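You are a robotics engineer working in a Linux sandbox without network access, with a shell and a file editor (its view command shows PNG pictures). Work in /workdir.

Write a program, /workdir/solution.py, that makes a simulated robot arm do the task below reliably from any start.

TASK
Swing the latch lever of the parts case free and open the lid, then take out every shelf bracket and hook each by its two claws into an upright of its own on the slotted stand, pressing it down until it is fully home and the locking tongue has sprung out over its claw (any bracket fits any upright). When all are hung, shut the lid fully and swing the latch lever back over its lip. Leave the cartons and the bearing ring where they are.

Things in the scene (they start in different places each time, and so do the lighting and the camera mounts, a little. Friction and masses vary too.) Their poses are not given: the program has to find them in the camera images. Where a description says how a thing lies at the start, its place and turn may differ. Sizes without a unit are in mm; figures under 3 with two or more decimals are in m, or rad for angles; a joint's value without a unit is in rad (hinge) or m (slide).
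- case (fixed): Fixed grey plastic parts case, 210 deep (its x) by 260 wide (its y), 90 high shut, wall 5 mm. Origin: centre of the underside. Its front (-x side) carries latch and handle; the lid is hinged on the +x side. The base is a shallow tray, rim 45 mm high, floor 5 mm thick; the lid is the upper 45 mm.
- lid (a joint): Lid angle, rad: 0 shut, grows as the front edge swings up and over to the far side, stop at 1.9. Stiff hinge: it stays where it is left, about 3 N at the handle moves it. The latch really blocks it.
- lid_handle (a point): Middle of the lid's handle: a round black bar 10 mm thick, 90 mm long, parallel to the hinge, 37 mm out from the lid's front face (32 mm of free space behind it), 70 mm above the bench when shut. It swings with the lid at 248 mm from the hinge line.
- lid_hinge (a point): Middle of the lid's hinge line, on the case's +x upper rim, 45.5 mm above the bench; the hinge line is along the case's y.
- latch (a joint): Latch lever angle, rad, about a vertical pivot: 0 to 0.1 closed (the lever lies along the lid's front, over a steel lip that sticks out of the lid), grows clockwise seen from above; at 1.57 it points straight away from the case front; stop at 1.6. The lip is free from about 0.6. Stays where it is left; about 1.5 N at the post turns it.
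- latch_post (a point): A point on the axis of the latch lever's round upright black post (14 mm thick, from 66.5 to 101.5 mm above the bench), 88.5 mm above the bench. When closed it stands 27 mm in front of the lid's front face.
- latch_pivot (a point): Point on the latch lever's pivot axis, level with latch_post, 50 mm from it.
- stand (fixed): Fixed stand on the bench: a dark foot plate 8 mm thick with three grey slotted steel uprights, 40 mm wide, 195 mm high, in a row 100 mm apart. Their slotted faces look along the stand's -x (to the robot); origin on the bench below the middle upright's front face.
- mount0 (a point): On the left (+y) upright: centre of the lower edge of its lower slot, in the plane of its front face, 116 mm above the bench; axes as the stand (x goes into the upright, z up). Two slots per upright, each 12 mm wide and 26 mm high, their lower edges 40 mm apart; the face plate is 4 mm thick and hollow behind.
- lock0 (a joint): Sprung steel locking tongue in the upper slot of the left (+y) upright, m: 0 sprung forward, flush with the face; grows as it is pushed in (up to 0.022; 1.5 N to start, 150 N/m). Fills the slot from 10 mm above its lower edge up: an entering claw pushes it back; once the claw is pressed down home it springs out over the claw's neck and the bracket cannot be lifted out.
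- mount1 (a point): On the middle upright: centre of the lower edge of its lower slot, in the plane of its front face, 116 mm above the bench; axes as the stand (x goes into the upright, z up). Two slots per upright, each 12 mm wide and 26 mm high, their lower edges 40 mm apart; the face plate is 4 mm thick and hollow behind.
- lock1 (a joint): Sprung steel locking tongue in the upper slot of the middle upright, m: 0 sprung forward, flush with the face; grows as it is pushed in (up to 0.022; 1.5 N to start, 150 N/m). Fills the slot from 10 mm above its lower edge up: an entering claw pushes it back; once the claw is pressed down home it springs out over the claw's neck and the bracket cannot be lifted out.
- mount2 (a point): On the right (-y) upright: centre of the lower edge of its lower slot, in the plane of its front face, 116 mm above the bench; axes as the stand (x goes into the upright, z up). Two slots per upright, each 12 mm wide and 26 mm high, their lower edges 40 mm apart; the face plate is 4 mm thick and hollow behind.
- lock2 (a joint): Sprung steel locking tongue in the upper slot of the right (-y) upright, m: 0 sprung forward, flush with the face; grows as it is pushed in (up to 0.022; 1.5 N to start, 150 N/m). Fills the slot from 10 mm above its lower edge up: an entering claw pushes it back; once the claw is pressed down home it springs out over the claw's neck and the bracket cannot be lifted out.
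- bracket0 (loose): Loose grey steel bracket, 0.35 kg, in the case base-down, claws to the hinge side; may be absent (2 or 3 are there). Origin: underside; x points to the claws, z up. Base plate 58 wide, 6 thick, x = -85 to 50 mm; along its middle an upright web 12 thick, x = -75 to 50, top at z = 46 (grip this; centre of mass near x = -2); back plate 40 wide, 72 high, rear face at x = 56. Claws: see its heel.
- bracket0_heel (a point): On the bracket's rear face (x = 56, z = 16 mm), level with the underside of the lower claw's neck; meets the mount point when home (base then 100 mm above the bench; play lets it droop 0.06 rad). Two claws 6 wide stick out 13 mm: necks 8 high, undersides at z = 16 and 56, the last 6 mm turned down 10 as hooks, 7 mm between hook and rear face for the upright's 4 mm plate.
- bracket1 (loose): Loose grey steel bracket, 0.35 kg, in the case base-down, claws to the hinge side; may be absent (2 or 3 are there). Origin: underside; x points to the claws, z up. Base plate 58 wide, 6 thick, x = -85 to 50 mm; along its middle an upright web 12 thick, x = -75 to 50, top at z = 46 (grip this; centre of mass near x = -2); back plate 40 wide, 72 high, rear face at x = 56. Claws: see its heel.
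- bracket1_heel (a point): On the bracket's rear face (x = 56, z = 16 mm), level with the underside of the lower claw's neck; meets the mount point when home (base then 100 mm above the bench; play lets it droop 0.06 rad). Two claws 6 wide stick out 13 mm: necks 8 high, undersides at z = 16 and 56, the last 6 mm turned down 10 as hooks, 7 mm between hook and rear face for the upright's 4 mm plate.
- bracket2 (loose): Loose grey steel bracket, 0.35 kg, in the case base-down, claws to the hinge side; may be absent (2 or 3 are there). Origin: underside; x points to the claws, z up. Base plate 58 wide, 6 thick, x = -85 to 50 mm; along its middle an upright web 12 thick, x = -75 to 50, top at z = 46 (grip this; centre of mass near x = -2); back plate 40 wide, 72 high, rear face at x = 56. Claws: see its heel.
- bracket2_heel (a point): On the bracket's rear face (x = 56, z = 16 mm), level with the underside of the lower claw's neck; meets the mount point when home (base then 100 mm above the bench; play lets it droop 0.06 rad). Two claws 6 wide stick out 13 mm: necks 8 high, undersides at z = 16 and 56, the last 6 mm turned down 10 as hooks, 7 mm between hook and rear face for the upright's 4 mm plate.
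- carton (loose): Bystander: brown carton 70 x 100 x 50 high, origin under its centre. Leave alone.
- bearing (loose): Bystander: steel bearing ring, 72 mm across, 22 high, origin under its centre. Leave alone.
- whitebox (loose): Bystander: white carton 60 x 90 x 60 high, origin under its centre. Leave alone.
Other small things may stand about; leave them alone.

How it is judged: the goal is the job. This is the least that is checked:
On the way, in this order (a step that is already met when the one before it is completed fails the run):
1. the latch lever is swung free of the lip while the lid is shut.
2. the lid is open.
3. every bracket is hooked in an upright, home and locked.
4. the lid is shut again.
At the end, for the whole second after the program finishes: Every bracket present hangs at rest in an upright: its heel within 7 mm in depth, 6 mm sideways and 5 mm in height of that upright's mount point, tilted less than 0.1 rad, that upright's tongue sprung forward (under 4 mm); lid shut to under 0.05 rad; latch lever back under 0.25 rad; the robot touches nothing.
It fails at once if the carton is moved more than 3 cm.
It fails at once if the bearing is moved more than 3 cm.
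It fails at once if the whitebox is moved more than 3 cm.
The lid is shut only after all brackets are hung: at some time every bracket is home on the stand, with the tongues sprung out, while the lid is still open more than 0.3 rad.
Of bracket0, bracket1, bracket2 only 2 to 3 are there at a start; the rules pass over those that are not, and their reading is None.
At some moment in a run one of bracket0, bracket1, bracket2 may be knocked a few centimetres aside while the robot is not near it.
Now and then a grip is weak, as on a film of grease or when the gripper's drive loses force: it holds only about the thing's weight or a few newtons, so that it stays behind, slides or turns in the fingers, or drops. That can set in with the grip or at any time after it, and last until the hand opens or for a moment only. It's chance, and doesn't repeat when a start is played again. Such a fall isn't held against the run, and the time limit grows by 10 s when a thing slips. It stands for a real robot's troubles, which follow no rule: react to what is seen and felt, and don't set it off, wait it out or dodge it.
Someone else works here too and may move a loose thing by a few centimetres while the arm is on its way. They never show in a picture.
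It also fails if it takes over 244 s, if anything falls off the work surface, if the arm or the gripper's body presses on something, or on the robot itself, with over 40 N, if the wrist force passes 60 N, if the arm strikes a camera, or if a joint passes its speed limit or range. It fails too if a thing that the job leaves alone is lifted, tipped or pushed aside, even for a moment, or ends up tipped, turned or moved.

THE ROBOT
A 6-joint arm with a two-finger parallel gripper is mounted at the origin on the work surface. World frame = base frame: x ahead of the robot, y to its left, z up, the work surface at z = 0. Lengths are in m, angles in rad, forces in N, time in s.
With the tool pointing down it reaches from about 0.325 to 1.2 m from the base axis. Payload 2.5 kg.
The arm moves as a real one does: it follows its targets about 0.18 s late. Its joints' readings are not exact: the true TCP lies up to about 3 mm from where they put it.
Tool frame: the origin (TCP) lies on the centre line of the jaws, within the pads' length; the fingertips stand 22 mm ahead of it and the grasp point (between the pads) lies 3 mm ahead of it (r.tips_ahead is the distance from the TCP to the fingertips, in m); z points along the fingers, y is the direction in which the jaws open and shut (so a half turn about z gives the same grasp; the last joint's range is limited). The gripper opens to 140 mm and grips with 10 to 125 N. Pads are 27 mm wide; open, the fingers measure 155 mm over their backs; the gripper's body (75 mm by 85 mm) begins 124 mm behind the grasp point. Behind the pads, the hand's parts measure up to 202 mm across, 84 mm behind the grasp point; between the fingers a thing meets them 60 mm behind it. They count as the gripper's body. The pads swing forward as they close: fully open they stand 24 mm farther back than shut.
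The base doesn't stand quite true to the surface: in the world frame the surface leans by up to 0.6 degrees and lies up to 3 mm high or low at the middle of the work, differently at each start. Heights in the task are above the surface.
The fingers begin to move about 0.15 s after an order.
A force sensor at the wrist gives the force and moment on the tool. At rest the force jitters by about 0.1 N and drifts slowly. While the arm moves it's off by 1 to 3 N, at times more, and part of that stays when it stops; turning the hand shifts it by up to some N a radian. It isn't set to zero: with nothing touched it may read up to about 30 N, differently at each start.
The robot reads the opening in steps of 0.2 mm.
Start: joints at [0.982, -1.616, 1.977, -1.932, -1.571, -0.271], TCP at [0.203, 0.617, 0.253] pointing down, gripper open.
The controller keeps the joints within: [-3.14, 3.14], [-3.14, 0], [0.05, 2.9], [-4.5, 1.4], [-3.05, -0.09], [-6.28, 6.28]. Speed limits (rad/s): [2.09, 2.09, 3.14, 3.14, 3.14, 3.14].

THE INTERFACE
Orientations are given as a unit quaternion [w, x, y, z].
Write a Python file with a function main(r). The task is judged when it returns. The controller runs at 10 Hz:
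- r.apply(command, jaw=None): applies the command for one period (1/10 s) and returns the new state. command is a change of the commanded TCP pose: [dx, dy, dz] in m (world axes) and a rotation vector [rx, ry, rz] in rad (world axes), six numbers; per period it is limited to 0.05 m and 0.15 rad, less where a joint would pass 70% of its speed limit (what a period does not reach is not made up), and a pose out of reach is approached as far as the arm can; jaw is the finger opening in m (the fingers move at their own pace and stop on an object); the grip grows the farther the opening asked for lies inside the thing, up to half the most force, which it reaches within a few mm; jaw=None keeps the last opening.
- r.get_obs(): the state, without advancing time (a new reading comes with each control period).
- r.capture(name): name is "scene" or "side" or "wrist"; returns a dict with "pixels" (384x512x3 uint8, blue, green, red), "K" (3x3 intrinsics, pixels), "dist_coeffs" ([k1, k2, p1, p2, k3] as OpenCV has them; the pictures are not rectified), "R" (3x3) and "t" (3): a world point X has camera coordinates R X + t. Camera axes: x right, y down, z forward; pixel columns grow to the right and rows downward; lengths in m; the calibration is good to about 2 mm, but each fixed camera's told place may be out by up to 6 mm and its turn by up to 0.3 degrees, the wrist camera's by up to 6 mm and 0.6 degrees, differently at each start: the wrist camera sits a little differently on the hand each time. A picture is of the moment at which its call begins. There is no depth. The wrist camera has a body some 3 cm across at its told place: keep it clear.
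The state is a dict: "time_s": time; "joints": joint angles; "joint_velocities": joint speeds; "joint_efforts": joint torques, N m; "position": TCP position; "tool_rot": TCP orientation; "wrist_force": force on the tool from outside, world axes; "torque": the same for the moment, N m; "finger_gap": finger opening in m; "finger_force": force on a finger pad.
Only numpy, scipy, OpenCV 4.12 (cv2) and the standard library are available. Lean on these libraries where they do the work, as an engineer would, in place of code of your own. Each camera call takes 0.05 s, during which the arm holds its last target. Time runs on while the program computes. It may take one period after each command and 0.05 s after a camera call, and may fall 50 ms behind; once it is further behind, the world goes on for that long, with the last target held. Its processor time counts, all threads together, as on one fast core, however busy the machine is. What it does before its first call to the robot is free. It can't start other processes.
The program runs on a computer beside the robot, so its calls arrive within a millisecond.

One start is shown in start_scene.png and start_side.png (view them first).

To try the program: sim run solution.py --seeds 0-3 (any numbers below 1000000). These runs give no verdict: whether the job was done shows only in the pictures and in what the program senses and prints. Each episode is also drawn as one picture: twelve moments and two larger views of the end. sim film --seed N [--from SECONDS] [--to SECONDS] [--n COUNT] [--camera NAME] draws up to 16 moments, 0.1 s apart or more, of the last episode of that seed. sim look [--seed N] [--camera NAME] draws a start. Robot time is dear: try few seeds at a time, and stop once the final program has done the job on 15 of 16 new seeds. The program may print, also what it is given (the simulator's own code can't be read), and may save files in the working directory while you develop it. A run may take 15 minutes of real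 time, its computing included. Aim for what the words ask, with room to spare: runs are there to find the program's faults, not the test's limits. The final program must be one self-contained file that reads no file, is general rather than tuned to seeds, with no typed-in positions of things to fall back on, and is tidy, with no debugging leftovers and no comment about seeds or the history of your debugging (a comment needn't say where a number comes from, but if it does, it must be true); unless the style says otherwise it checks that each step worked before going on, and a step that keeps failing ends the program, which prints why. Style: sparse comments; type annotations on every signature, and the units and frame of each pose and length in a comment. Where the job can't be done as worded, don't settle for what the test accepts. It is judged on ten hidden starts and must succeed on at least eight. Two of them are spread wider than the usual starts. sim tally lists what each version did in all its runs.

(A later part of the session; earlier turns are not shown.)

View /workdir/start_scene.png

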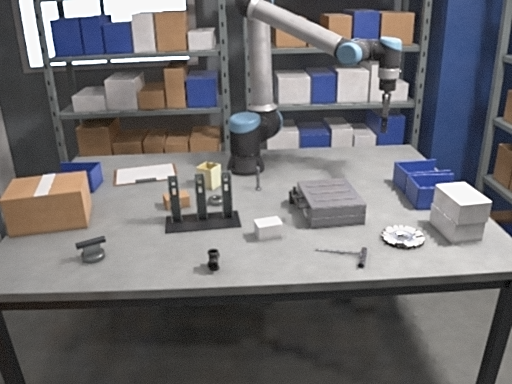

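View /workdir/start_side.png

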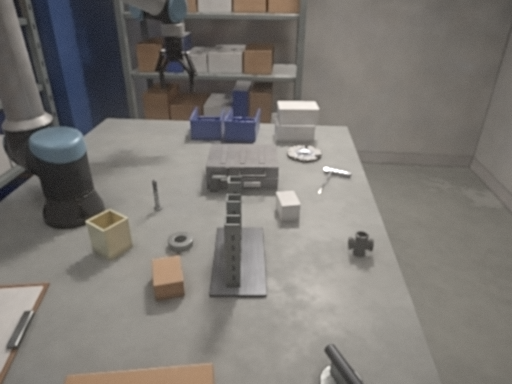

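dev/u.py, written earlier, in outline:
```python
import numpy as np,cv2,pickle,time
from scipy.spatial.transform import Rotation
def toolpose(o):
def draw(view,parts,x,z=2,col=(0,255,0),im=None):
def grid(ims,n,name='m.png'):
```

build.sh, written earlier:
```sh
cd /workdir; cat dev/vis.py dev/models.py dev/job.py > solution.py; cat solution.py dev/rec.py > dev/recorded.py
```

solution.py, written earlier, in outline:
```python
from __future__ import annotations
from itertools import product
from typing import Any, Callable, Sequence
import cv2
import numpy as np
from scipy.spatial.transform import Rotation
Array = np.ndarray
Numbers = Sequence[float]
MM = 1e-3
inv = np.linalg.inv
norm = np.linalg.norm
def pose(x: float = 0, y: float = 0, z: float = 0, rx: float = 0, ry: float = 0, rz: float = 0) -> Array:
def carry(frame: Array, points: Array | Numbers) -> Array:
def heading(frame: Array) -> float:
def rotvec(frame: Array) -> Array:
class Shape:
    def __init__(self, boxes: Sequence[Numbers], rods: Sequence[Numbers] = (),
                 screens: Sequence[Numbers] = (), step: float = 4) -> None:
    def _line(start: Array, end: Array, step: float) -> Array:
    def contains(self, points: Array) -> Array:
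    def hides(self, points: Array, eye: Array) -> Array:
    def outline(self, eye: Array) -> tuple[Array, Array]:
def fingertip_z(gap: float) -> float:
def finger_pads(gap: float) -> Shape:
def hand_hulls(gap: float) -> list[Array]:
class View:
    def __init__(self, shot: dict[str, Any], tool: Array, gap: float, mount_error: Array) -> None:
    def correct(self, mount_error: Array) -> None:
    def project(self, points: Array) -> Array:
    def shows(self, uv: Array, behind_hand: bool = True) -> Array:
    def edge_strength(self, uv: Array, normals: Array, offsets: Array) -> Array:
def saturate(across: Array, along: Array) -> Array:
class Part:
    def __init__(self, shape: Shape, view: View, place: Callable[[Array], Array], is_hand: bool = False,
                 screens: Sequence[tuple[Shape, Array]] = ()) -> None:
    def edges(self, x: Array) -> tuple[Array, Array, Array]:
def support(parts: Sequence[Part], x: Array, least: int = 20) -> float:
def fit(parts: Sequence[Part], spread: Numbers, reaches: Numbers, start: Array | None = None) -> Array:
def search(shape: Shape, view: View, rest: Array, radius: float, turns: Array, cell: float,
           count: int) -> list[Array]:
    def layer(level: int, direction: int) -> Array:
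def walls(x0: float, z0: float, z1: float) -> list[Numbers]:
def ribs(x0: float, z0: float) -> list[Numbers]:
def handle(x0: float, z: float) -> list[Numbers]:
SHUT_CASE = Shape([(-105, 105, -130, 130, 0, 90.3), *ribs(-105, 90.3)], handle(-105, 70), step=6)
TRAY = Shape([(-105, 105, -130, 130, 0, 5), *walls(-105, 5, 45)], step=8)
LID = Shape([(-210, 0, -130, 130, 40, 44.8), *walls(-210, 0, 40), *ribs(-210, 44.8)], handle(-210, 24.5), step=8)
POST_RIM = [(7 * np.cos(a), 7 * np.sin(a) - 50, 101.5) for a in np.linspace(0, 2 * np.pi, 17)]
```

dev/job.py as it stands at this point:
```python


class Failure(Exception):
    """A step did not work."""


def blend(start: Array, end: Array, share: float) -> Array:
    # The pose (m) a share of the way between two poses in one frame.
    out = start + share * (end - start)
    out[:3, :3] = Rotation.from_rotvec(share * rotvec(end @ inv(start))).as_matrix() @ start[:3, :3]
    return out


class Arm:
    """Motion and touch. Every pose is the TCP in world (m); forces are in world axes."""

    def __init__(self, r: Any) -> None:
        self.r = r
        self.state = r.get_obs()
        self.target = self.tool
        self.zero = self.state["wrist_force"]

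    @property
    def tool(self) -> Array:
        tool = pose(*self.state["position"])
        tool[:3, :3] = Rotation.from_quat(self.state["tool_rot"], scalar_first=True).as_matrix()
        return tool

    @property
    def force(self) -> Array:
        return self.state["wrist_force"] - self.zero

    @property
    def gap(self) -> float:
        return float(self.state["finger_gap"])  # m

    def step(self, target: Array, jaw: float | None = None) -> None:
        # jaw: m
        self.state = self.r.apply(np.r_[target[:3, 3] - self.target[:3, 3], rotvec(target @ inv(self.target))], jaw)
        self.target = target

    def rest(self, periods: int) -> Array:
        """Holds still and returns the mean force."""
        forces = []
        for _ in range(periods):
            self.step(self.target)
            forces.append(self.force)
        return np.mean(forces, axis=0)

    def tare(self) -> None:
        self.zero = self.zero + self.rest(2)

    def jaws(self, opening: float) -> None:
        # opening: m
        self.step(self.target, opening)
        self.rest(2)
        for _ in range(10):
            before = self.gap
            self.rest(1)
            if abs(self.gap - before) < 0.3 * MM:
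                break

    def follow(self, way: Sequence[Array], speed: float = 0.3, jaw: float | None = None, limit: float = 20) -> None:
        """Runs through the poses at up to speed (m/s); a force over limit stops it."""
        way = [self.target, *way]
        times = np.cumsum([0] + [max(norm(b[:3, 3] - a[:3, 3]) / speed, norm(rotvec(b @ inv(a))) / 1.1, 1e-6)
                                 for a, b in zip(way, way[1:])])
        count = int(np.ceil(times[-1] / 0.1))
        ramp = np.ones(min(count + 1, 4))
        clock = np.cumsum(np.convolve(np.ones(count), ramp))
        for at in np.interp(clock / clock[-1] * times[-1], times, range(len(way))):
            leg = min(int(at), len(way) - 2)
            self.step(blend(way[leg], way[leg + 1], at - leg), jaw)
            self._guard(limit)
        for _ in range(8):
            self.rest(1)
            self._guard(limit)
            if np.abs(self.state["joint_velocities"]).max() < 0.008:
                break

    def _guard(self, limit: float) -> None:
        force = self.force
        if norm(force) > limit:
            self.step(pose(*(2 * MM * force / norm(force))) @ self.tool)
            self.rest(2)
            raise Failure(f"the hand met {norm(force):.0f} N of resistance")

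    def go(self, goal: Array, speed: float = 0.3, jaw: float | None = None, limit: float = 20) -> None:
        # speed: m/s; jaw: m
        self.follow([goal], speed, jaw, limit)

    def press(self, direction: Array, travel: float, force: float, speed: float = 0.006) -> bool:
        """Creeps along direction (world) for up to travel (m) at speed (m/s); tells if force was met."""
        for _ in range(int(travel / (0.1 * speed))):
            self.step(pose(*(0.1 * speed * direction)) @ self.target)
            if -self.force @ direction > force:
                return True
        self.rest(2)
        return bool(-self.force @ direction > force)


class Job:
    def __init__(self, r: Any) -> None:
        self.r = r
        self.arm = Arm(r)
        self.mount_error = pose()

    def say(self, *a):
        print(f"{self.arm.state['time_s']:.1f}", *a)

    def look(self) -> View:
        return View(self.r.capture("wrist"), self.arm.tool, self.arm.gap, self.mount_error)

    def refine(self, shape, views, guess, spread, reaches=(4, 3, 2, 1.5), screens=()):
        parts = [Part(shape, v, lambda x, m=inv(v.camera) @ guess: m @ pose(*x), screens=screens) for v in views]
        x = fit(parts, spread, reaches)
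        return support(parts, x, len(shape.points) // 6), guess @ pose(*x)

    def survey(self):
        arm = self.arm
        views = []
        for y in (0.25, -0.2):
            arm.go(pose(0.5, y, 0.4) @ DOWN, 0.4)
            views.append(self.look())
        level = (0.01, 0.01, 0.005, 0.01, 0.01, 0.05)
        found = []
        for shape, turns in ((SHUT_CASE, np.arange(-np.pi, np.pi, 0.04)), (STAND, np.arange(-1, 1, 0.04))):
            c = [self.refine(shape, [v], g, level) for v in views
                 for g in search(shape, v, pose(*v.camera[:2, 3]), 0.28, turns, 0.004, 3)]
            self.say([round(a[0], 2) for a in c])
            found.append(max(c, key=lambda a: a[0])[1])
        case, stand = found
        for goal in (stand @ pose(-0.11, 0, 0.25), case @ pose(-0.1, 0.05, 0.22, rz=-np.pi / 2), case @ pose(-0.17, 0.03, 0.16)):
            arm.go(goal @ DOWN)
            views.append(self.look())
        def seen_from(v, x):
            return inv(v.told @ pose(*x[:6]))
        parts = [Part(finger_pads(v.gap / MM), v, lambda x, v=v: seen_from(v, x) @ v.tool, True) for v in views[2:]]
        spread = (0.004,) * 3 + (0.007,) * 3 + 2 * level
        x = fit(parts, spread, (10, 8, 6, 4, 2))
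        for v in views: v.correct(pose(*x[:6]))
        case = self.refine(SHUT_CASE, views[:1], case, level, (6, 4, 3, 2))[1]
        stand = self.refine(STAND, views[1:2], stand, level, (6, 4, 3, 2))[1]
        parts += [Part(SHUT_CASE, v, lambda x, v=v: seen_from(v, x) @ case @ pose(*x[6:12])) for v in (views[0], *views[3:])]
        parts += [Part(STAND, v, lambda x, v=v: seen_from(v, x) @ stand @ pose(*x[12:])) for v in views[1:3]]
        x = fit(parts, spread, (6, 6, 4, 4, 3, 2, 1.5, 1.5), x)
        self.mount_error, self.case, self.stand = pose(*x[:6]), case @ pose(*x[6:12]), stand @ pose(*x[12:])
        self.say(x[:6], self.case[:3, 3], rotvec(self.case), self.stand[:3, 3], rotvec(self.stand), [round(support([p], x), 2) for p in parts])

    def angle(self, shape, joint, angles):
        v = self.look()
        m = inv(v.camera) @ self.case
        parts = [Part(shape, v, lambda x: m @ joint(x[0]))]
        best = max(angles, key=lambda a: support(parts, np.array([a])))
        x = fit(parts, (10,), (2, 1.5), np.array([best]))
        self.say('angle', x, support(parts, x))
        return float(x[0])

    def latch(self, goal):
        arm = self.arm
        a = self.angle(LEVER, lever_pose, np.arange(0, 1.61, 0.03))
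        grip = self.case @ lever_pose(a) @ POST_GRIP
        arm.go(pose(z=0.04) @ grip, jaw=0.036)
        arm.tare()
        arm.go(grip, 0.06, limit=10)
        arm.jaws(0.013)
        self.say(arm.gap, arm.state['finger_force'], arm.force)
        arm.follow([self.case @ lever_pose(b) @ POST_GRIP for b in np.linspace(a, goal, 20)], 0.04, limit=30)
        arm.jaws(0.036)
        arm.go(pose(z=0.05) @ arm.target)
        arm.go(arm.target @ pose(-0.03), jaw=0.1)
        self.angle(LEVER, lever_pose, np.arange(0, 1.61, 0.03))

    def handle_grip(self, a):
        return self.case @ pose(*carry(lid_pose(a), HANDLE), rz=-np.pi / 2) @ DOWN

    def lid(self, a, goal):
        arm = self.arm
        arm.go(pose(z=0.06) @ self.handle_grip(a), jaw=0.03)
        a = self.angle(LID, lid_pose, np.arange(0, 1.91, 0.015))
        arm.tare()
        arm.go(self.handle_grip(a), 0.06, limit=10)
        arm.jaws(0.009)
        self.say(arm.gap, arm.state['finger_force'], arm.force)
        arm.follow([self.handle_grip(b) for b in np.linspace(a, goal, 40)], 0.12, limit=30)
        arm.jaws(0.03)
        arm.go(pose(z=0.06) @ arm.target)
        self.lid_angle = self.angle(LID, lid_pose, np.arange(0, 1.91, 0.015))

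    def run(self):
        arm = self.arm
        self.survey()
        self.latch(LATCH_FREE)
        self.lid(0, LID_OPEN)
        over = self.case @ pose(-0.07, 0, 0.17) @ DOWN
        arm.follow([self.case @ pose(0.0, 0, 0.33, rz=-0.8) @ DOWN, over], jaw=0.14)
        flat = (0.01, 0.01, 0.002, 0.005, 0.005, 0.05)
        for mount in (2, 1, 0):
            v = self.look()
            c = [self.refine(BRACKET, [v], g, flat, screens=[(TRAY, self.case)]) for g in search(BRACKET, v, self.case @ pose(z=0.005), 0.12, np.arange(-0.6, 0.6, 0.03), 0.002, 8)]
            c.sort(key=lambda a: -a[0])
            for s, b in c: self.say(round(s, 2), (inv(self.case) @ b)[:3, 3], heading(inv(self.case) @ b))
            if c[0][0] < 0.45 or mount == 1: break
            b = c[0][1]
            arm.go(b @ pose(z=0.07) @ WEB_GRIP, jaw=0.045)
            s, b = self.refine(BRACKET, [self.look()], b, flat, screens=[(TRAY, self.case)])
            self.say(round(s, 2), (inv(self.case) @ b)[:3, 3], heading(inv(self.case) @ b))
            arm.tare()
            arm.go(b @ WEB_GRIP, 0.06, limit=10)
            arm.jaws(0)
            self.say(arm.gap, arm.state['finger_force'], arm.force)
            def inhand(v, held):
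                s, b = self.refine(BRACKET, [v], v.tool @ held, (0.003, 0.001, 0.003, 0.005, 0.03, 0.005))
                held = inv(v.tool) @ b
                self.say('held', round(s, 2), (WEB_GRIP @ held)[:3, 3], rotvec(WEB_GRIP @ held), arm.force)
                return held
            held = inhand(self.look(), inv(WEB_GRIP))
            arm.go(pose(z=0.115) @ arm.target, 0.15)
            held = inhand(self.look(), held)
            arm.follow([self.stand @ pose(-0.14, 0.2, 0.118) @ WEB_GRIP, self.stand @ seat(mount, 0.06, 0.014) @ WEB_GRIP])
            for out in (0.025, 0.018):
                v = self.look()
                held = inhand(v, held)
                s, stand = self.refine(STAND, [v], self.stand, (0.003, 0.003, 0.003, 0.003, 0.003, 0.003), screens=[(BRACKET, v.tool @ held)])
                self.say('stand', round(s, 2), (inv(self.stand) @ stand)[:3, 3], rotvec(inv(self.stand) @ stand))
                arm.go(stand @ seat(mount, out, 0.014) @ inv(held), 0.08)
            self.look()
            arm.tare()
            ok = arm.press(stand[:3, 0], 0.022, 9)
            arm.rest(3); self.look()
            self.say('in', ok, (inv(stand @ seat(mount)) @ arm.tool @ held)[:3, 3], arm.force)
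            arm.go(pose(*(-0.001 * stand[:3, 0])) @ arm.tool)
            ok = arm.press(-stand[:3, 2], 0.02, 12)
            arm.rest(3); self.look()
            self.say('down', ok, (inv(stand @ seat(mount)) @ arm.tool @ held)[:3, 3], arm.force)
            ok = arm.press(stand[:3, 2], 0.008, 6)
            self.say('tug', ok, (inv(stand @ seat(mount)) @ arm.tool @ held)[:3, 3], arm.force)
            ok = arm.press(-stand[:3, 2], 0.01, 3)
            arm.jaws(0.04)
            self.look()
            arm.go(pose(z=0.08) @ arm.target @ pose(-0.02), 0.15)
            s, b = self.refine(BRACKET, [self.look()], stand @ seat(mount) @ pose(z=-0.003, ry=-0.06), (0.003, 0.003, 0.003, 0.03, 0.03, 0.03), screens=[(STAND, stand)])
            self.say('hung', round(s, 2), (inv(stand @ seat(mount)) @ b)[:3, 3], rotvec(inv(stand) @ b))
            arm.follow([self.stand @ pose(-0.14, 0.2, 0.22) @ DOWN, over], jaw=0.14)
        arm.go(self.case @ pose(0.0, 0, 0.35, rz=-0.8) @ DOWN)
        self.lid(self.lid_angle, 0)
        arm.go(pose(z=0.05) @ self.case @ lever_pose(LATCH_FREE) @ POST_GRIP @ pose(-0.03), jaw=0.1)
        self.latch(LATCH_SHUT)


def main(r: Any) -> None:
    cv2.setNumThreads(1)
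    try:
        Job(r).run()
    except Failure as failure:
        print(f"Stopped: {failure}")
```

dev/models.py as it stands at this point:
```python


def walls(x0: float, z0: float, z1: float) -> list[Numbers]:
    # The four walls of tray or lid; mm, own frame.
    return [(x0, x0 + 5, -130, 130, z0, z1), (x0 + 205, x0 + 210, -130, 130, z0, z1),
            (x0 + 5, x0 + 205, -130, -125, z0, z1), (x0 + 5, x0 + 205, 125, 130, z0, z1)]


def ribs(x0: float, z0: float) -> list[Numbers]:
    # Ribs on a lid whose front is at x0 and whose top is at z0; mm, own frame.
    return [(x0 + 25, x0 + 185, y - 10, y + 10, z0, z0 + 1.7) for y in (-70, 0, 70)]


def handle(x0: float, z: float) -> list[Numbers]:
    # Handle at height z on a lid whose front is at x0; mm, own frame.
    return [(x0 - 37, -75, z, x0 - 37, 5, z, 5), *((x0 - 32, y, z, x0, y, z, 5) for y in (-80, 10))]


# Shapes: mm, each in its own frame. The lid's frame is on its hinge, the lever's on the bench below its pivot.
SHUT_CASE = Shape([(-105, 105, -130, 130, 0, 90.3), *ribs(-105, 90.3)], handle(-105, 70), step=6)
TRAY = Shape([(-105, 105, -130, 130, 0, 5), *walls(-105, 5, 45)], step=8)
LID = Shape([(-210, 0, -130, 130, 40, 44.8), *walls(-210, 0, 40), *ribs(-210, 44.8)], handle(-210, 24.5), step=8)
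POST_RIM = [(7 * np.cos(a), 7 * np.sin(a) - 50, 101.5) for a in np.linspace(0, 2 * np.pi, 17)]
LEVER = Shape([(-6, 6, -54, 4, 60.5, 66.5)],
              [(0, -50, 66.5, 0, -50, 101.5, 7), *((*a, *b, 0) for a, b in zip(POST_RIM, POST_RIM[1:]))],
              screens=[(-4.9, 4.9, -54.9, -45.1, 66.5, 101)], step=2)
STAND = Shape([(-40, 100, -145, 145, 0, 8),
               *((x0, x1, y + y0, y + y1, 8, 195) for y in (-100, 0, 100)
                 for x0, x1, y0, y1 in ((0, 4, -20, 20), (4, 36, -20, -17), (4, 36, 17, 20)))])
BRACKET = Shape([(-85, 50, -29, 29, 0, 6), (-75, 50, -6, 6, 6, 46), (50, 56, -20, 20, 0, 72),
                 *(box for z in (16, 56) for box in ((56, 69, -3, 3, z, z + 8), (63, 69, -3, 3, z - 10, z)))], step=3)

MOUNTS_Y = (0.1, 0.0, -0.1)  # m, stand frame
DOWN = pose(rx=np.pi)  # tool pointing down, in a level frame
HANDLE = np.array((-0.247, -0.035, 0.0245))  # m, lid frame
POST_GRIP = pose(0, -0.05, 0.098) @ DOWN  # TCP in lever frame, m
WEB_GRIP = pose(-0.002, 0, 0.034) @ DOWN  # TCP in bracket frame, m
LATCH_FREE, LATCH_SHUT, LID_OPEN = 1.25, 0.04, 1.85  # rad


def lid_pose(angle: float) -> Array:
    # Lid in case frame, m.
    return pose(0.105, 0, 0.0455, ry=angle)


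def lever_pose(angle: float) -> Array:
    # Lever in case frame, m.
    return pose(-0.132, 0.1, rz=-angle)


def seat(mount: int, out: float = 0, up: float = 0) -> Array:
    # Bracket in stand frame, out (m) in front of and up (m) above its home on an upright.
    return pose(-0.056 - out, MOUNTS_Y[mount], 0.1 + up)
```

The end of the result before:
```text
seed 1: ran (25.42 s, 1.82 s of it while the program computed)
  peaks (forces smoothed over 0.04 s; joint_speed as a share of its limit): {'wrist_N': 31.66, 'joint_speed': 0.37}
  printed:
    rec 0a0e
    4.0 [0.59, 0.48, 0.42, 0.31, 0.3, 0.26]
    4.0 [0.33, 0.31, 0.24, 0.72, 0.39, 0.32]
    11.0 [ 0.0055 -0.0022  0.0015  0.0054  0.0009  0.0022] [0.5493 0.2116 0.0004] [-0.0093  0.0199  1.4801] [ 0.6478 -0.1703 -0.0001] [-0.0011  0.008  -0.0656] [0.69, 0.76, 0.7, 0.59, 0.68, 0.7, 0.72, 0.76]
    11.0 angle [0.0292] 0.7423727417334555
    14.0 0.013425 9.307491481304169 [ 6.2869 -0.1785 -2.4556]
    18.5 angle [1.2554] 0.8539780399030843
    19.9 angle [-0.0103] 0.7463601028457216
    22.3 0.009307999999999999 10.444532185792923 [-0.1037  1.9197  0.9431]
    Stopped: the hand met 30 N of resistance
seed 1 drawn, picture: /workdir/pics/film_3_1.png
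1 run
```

```bash
cd /workdir; cat > dev/lg.py <<'E'
from u import *
import sys
l,s,k=pickle.load(open(f'/workdir/data/{sys.argv[1]}.pkl','rb'))
np.set_printoptions(precision=1,floatmode='fixed')
for o in l[::int(sys.argv[4]) if len(sys.argv)>4 else 1]:
    if float(sys.argv[2])<=o['time_s']<=float(sys.argv[3]):print(f"{o['time_s']:.2f}",o['position']*1e3,(o['cmd']-o['position'])*1e3,o['wrist_force']-l[0]['wrist_force'],100*(o['torque']-l[0]['torque']),f"{o['finger_gap']*1e3:.1f} {o['finger_force']:.1f}")
E
cat > dev/sh.py <<'E'
from u import *
import sys
l,s,k=pickle.load(open(f'/workdir/data/{sys.argv[1]}.pkl','rb'))
ims=[]
for i,(o,c) in enumerate(s):
    if float(sys.argv[2])<=o['time_s']<=float(sys.argv[3]):
        im=c['pixels'].copy();cv2.putText(im,f"{i} {o['time_s']:.1f}",(5,15),0,.5,(0,255,255));ims.append(im)
grid(ims,3 if len(ims)<10 else 4)
E
python3 dev/lg.py 0a0e 13.4 16.8;python3 dev/lg.py 0a0e 21.7 25; python3 dev/sh.py 0a0e 0 30
```

View /workdir/m.png

```text
13.47 [488.2  85.0 101.8] [ 0.1 -0.0 -0.5] [ 0.9 -0.7  0.4] [ -6.1 -10.9   0.6] 36.0 0.0
13.57 [488.2  85.0 101.4] [ 0.0  0.0 -0.1] [ 1.0 -0.5  0.4] [ -6.2 -10.5   0.6] 36.0 0.0
13.67 [488.2  85.0 101.3] [ 0.0 -0.0 -0.0] [ 1.0 -0.5  0.3] [ -5.8 -10.5   0.7] 36.0 0.0
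13.77 [488.2  85.0 101.3] [ 0.0 -0.0 -0.0] [ 0.9 -0.5  0.3] [ -6.5 -10.9   0.1] 26.1 0.0
13.87 [488.8  84.9 101.6] [-0.6  0.1 -0.4] [ 7.5 -0.8 -2.6] [ -18.4 -233.4    5.6] 13.4 9.1
13.97 [488.8  84.9 101.6] [-0.6  0.1 -0.4] [ 7.2 -0.8 -2.2] [ -17.0 -230.7    5.6] 13.4 9.3
14.07 [488.8  84.8 101.6] [-0.8 -0.8 -0.3] [ 7.4 -0.4 -2.1] [  -0.8 -235.9    6.6] 13.4 9.3
14.17 [488.8  84.4 101.6] [-1.0 -2.2 -0.3] [ 8.0 -0.5 -1.7] [  -6.0 -244.2    7.4] 13.4 9.3
14.27 [488.6  83.1 101.7] [-1.4 -3.8 -0.3] [ 7.7 -0.9 -2.4] [  -9.1 -248.1    6.3] 13.4 9.3
14.37 [488.1  81.0 101.7] [-2.0 -5.3 -0.3] [ 7.8 -1.0 -2.9] [ -17.4 -256.1    6.2] 13.4 9.3
14.47 [487.4  78.0 101.7] [-2.5 -5.9 -0.2] [ 7.9 -0.2 -4.2] [ -31.1 -262.8    4.7] 13.4 9.2
14.57 [486.3  74.6 101.8] [-3.0 -6.0 -0.2] [ 7.7 -1.5 -5.0] [ -44.5 -262.8    4.4] 13.4 9.2
14.67 [484.9  71.1 101.8] [-3.5 -5.8 -0.1] [ 8.3 -2.5 -4.9] [ -58.2 -259.4    3.0] 13.4 9.2
14.77 [483.2  67.7 101.8] [-3.8 -5.6 -0.1] [ 8.0 -2.6 -5.9] [ -69.8 -251.3    2.0] 13.4 9.2
14.87 [481.2  64.4 101.9] [-4.2 -5.3 -0.0] [ 7.0 -3.7 -5.1] [ -77.8 -238.1   -0.5] 13.4 9.2
14.97 [479.0  61.3 101.9] [-4.5 -5.0  0.0] [ 6.2 -3.7 -5.6] [ -75.9 -215.4   -1.5] 13.4 9.2
15.07 [476.6  58.3 101.9] [-4.8 -4.7  0.1] [ 6.0 -3.5 -5.7] [ -78.0 -199.7   -2.5] 13.4 9.2
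15.17 [473.9  55.5 101.9] [-5.1 -4.3  0.1] [ 5.2 -3.8 -6.7] [ -78.4 -184.8   -3.5] 13.4 9.2
15.27 [471.1  53.0 101.9] [-5.4 -4.0  0.1] [ 4.5 -2.8 -6.6] [ -75.5 -169.6   -5.1] 13.4 9.2
15.37 [468.0  50.6 102.0] [-5.6 -3.6  0.2] [ 4.6 -4.2 -6.8] [ -69.8 -152.7   -5.6] 13.4 9.2
15.47 [464.8  48.5 102.0] [-5.8 -3.2  0.2] [ 3.2 -3.4 -6.9] [ -57.3 -136.4   -5.9] 13.4 9.2
15.57 [461.4  46.7 102.0] [-5.9 -2.8  0.3] [ 2.6 -2.6 -7.1] [ -42.8 -120.5   -7.1] 13.4 9.2
15.67 [458.0  45.1 102.0] [-5.2 -2.1  0.3] [ 1.8 -2.0 -7.5] [ -28.1 -107.3   -8.4] 13.4 9.2
15.77 [454.8  44.0 102.0] [-3.9 -1.4  0.3] [ 1.9 -1.2 -7.8] [ -9.3 -96.0  -8.8] 13.4 9.3
15.87 [452.4  43.2 102.0] [-2.4 -0.9  0.3] [ 1.1 -1.4 -6.5] [ 17.9 -86.6  -9.3] 13.4 9.3
15.97 [450.8  42.8 102.0] [-0.8 -0.5  0.3] [ 1.1 -0.8 -6.1] [ 34.2 -80.0  -8.9] 13.4 9.3
16.07 [450.0  42.6 102.0] [-0.1 -0.3  0.3] [ 1.0 -0.5 -6.7] [ 43.2 -82.1  -9.5] 13.4 9.3
16.17 [449.8  42.5 102.0] [ 0.2 -0.2  0.3] [ 1.1 -0.0 -6.2] [ 46.8 -78.0  -9.0] 13.4 9.3
16.27 [449.7  42.5 102.0] [ 0.3 -0.2  0.3] [ 1.1 -0.0 -6.3] [ 48.8 -78.0  -9.3] 13.4 9.3
16.37 [449.7  42.5 102.0] [ 0.3 -0.2  0.4] [ 1.1 -0.2 -6.2] [ 48.7 -77.3  -9.2] 13.4 9.3
16.47 [449.7  42.5 102.0] [ 0.3 -0.2  0.4] [ 1.2 -0.1 -6.2] [ 49.0 -78.6  -9.2] 13.4 9.3
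16.57 [449.8  42.4 102.1] [ 0.2 -0.1  0.2] [-1.1 -1.1  0.2] [-2.1 -7.7 -4.9] 23.3 0.0
16.67 [450.0  42.3 102.3] [ 0.0 -0.0  0.0] [-1.0 -1.0  0.3] [-1.1 -6.9 -3.8] 36.0 0.0
16.77 [450.0  42.3 102.3] [-0.0  0.0 -0.0] [-1.1 -1.0  0.3] [-2.0 -7.0 -4.2] 36.0 0.0
21.73 [571.8  68.0  72.0] [ 0.1 -0.0 -1.6] [-1.6 -1.1  0.7] [ 0.9 -6.7 -4.2] 30.1 0.0
21.82 [571.8  68.0  70.9] [ 0.1 -0.0 -0.5] [-1.5 -0.6  0.5] [ 0.2 -6.5 -3.0] 30.1 0.0
21.93 [571.8  68.0  70.5] [ 0.0 -0.0 -0.1] [-1.6 -0.7  0.2] [ 0.5 -6.8 -3.5] 30.1 0.0
22.02 [571.8  68.0  70.4] [ 0.0 -0.0 -0.0] [-1.6 -0.7  0.4] [ 0.7 -6.4 -3.7] 30.1 0.0
22.12 [571.9  68.0  70.4] [ 0.0 -0.0 -0.0] [-1.6 -0.7  0.3] [ 0.6 -7.4 -3.0] 20.0 0.0
22.23 [571.9  68.1  70.4] [-0.0 -0.1 -0.0] [-1.8  1.0  1.5] [58.3  5.0 -8.8] 9.3 10.4
22.32 [571.9  68.1  70.4] [-0.0 -0.1 -0.0] [-1.8  1.2  1.2] [58.9  1.2 -8.2] 9.3 10.4
22.43 [571.8  68.2  70.5] [0.1 0.2 2.8] [-0.0  0.5 -2.7] [ 44.3 -57.9  -7.6] 9.3 10.2
22.52 [571.8  68.3  71.9] [0.2 0.8 7.3] [ 0.7  0.3 -3.1] [ 41.1 -86.4  -7.2] 9.3 10.2
22.62 [571.8  68.8  75.7] [ 0.3  1.8 12.2] [ 0.5 -0.6 -3.3] [  4.7 -85.7  -7.3] 9.3 10.2
22.73 [572.0  69.7  82.3] [ 0.5  3.2 17.2] [ 0.6 -2.7 -3.3] [-44.9 -70.3  -7.5] 9.3 10.2
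22.82 [572.2  71.4  91.6] [ 0.6  4.5 19.4] [-0.6 -3.8 -2.2] [-109.6  -30.1   -6.4] 9.3 10.3
22.93 [572.6  73.6 102.4] [ 0.6  5.7 19.9] [-1.7 -5.3 -1.4] [-169.9    3.7   -6.4] 9.3 10.3
23.02 [572.9  76.5 113.6] [ 0.7  6.8 19.8] [-2.5 -7.5 -1.2] [-231.9   31.8   -6.2] 9.3 10.4
23.12 [573.3  80.0 124.8] [ 0.8  7.9 19.5] [-3.9 -9.1 -1.3] [-292.1   56.1   -7.1] 9.3 10.4
23.23 [573.8  84.0 135.9] [ 0.8  8.9 19.1] [ -3.8 -11.5   1.2] [-358.6   82.4   -7.7] 9.3 10.5
23.32 [574.3  88.4 146.9] [ 0.8 10.0 18.6] [ -5.8 -13.0   3.0] [-428.2  113.7   -7.1] 9.3 10.7
23.43 [574.9  93.4 157.6] [ 0.9 11.0 18.1] [ -6.2 -15.0   4.4] [-501.6  151.0   -8.2] 9.3 10.9
23.52 [575.6  98.9 168.1] [ 0.9 12.0 17.5] [ -7.1 -17.8   6.1] [-580.1  192.2   -7.8] 9.3 11.1
23.62 [576.2 104.9 178.3] [ 0.9 13.0 16.8] [ -9.0 -20.6   9.3] [-663.3  242.9   -9.3] 9.5 11.4
23.73 [577.0 111.3 188.2] [ 0.9 14.0 16.1] [-11.5 -22.7  11.8] [-747.1  300.8  -10.6] 9.5 11.8
23.82 [577.7 118.2 197.9] [ 0.9 15.0 15.3] [-11.8 -25.1  15.3] [-828.1  362.7  -11.6] 9.5 12.6
23.93 [578.5 124.6 206.3] [-1.4 -8.0 -7.5] [-15.3 -19.8  17.8] [-695.1  476.2  -17.6] 9.5 11.9
24.02 [578.2 122.5 204.8] [-1.1 -5.9 -5.9] [-4.7 -4.9  5.2] [-161.9  110.2  -14.0] 9.3 10.6
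24.12 [577.6 119.1 200.9] [-0.5 -2.5 -2.1] [ 3.2  3.2 -2.2] [ 151.1 -173.3   -9.9] 9.3 10.2
```

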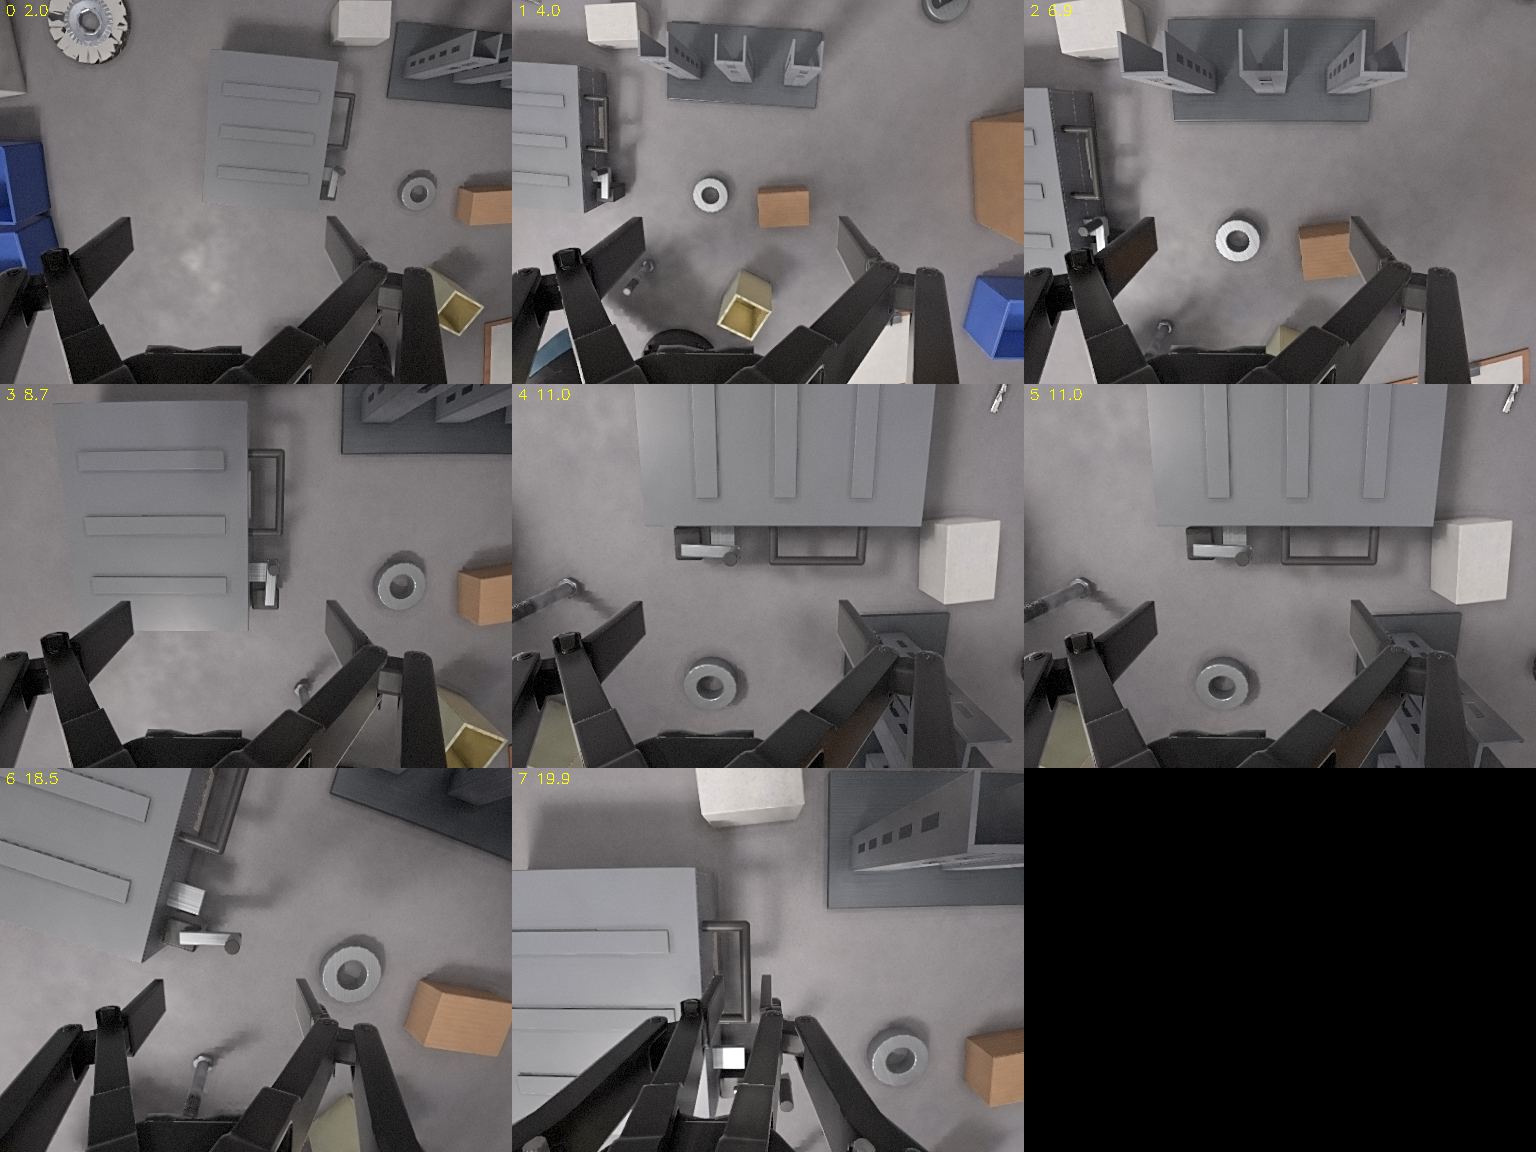

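```bash
cd /workdir; cat > dev/a4.py <<'E'
import sys;sys.path.insert(0,'/workdir')
from solution import *
from u import *
l,s,k=pickle.load(open(f'/workdir/data/{sys.argv[1]}.pkl','rb'))
E,C,S=k['mount_error'],k['case'],k['stand']
print(C[:3,2],S[:3,2])
V=[View(c,toolpose(o),o['finger_gap'],E) for o,c in s]
P=[Part(SHUT_CASE,V[i],lambda x,v=V[i]:inv(v.camera)@C@pose(*x)) for i in (0,3,4,7)]
grid([draw(V[i],P,np.zeros(6)) for i in (0,3,4,7)],2)
x=fit(P,[.01]*6,[4,3,2,2]);print(x,(C@pose(*x))[:3,2])
E
python3 dev/a4.py 0a0e
```

View /workdir/m.png

```text
[0.0077 0.0184 0.9998] [0.0081 0.0009 1.    ]
[ 0.0001 -0.     -0.0001 -0.0008 -0.0032  0.0007] [0.0066 0.0153 0.9999]
```

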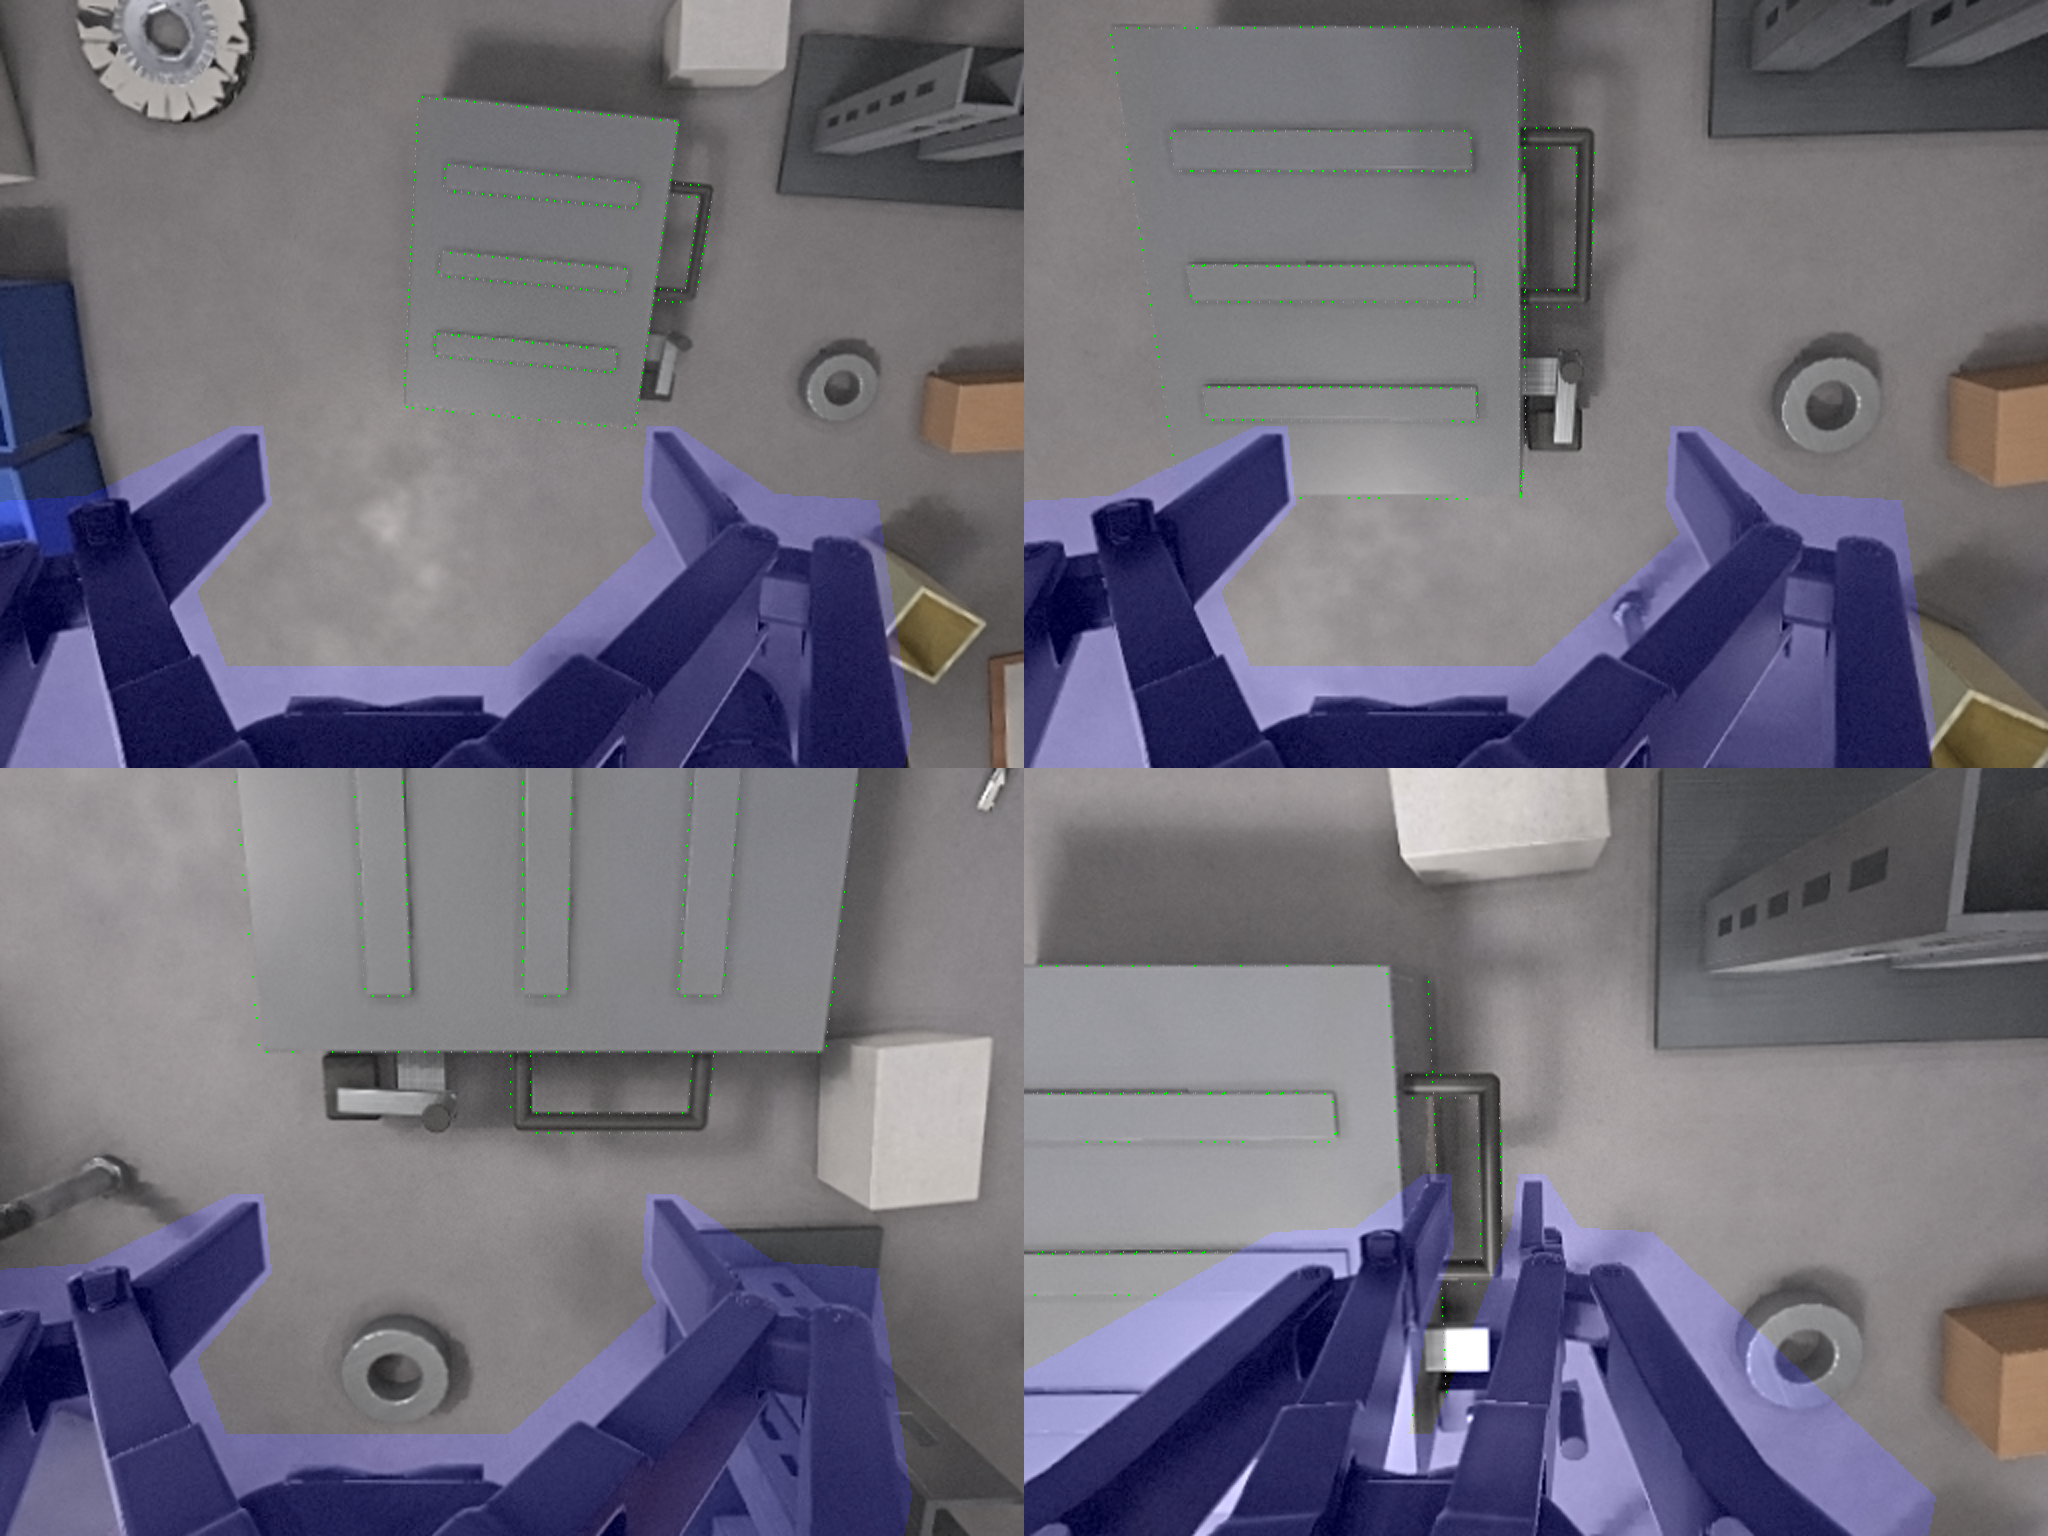

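```bash
cd /workdir; python3 - <<'E'
s=open('dev/job.py').read()
s=s.replace("jaw: float | None = None, limit: float = 20) -> None:\n        \"\"\"Runs","jaw: float | None = None, limit: float = 20, give: float = 0) -> None:\n        \"\"\"Runs")
s=s.replace("""        for at in np.interp(""","""        shift = np.zeros(3)
        for at in np.interp(""")
s=s.replace("""            self.step(blend(way[leg], way[leg + 1], at - leg), jaw)
""","""            if give:
                along = (way[leg + 1] - way[leg])[:3, 3]
                shift += give * (self.force - along * (self.force @ along) / (along @ along + 1e-12))
            self.step(pose(*shift) @ blend(way[leg], way[leg + 1], at - leg), jaw)
""")
s=s.replace("0.04, limit=30)","0.035, limit=30, give=3e-5)").replace("0.12, limit=30)","0.085, limit=30, give=3e-5)")
a=s.index("        spread = (0.004,)");b=s.index("        self.say(x[:6]")
s=s[:a]+'''        spread = (0.004,) * 3 + (0.007,) * 3 + (0.007,) * 2 + 2 * (0.01, 0.01, 0.004, 0.05)
        x = fit(parts, spread, (10, 8, 6, 4, 2))
        for v in views: v.correct(pose(*x[:6]))
        case = self.refine(SHUT_CASE, views[:1], case, level, (6, 4, 3, 2))[1]
        stand = self.refine(STAND, views[1:2], stand, level, (6, 4, 3, 2))[1]
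        def on_bench(guess, x, k):
            return pose(*(guess[:2, 3] + x[k:k + 2]), x[k + 2], *x[6:8]) @ pose(rz=heading(guess) + x[k + 3])
        parts += [Part(SHUT_CASE, v, lambda x, v=v: seen_from(v, x) @ on_bench(case, x, 8)) for v in (views[0], *views[3:])]
        parts += [Part(STAND, v, lambda x, v=v: seen_from(v, x) @ on_bench(stand, x, 12)) for v in views[1:3]]
        x = fit(parts, spread, (6, 6, 4, 4, 3, 2, 1.5, 1.5), x)
        self.mount_error, self.case, self.stand = pose(*x[:6]), on_bench(case, x, 8), on_bench(stand, x, 12)
'''+s[b:]
s=s.replace("case @ pose(-0.1, 0.05, 0.22, rz=-np.pi / 2), case @ pose(-0.17, 0.03, 0.16)","case @ pose(-0.1, 0.08, 0.23, rz=-np.pi / 2), case @ pose(-0.19, 0.05, 0.23)")
open('dev/job.py','w').write(s)
E
sed -i 's/(x0 - 37, -75, z, x0 - 37, 5, z, 5), \*((x0 - 32, y, z, x0, y, z, 5)/(x0 - 37, -75, z, x0 - 37, 5, z, 4.8), *((x0 - 32, y, z, x0, y, z, 4.8)/' dev/models.py
sh dev/build.sh; sim run dev/recorded.py --seeds 4
```

```text
seed 4: ran (80.23 s, 2.88 s of it while the program computed)
  peaks (forces smoothed over 0.04 s; joint_speed as a share of its limit): {'wrist_N': 20.42, 'joint_speed': 0.44}
  printed:
    rec 94ba
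    4.0 [0.64, 0.51, 0.42, 0.33, 0.33, 0.26]
    4.0 [0.51, 0.42, 0.48, 0.84, 0.52, 0.48]
    11.5 [ 0.0014  0.0024 -0.0022  0.0062  0.0002  0.009 ] [0.567  0.2118 0.001 ] [0.0009 0.0065 1.2588] [ 0.5612 -0.1157  0.002 ] [-0.0033  0.0052 -0.1441] [0.8, 0.76, 0.74, 0.64, 0.71, 0.67, 0.84, 0.79]
    11.5 angle [0.0375] 0.8259474115721734
    14.7 0.013425 10.032168477773666 [ 1.5463 -0.4155 -0.2935]
    19.3 angle [1.2532] 0.8458643388353001
    20.8 angle [0.0143] 0.7218467511712497
    23.1 0.009307999999999999 10.186277478933334 [0.4335 2.2071 0.7152]
    30.4 angle [1.8251] 0.6449542455341317
    32.8 0.82 [0.0079 0.0019 0.0041] -0.020902797949165886
    32.8 0.77 [0.0165 0.08   0.0047] -0.008825553254668888
    32.8 0.77 [ 0.0179 -0.0773  0.0044] 0.009588317453997956
    32.8 0.61 [ 0.0072 -0.0315  0.0056] -0.02398663235559095
    32.8 0.6 [ 0.0024 -0.0776  0.004 ] 0.009468911755834223
    32.8 0.55 [0.0165 0.0682 0.0059] -0.009766247810494262
    32.8 0.52 [0.0162 0.0917 0.0045] -0.006514005112010246
    32.8 0.39 [0.0161 0.1012 0.0044] -0.002940978269553378
    34.2 0.79 [0.0072 0.0016 0.0038] -0.018420229211223566
    36.8 0.010202999999999999 61.885424852371216 [ 1.1078 -0.1085  2.4256]
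    36.8 held 0.74 [-0.0007  0.0004 -0.0008] [ 0.0009  0.0068 -0.0015] [ 1.1078 -0.1085  2.4256]
    38.4 held 0.68 [ 0.0004 -0.0001  0.0016] [ 0.0009 -0.0034 -0.0015] [ 0.1185  0.0206 -4.3146]
    41.4 held 0.73 [-0.0001  0.0003 -0.004 ] [ 0.0021 -0.0064 -0.0025] [ 0.2268  1.6692 -4.1837]
    41.4 stand 0.31 [0.0005 0.0003 0.0001] [ 0.0004 -0.0003 -0.0007]
    42.5 held 0.73 [ 0.      0.0006 -0.0065] [ 0.0026 -0.0109 -0.0022] [ 0.2143  1.7019 -4.2927]
    42.5 stand 0.83 [ 0.0002  0.0001 -0.0008] [-0.0015  0.0007  0.0003]
    44.6 in True [-0.0139  0.0004  0.0128] [-20.0572   2.1499   4.9992]
    48.8 down False [-0.0152  0.0006 -0.0073] [0.1721 0.0666 0.2246]
    50.4 tug False [-0.0151  0.0006  0.0003] [-0.0511  0.0578 -0.0624]
    53.9 hung 0.14 [-0.0024  0.0013 -0.003 ] [-0.0088 -0.0351 -0.0121]
    57.0 0.77 [ 0.0179 -0.0775  0.0039] 0.008797708256566072
    57.0 0.76 [0.0166 0.0802 0.0048] -0.00935563521302206
    57.0 0.6 [ 0.0018 -0.0777  0.0032] 0.007633871847022837
    57.0 0.59 [0.0157 0.1162 0.0048] 0.004939748682918528
    57.0 0.55 [0.0163 0.0684 0.0056] -0.009120236820574503
    57.0 0.51 [0.0164 0.0916 0.0051] -0.007101553242887886
    57.0 0.46 [0.0273 0.0916 0.0045] -0.006113170985276205
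    57.0 0.43 [0.0163 0.1013 0.0048] -0.0011233813298860593
    60.5 angle [1.826] 0.6324438088483016
    62.9 0.009486999999999999 10.733006447553635 [-0.0583  0.1481  0.3808]
    70.2 angle [0.0149] 0.7293577198971563
    71.6 angle [1.2531] 0.8335779702652625
    74.4 0.013425 10.083223208785057 [0.1677 8.09   1.2604]
    78.9 angle [0.0406] 0.8601756445059078
seed 4 drawn, picture: /workdir/pics/film_4_4.png
1 run
```

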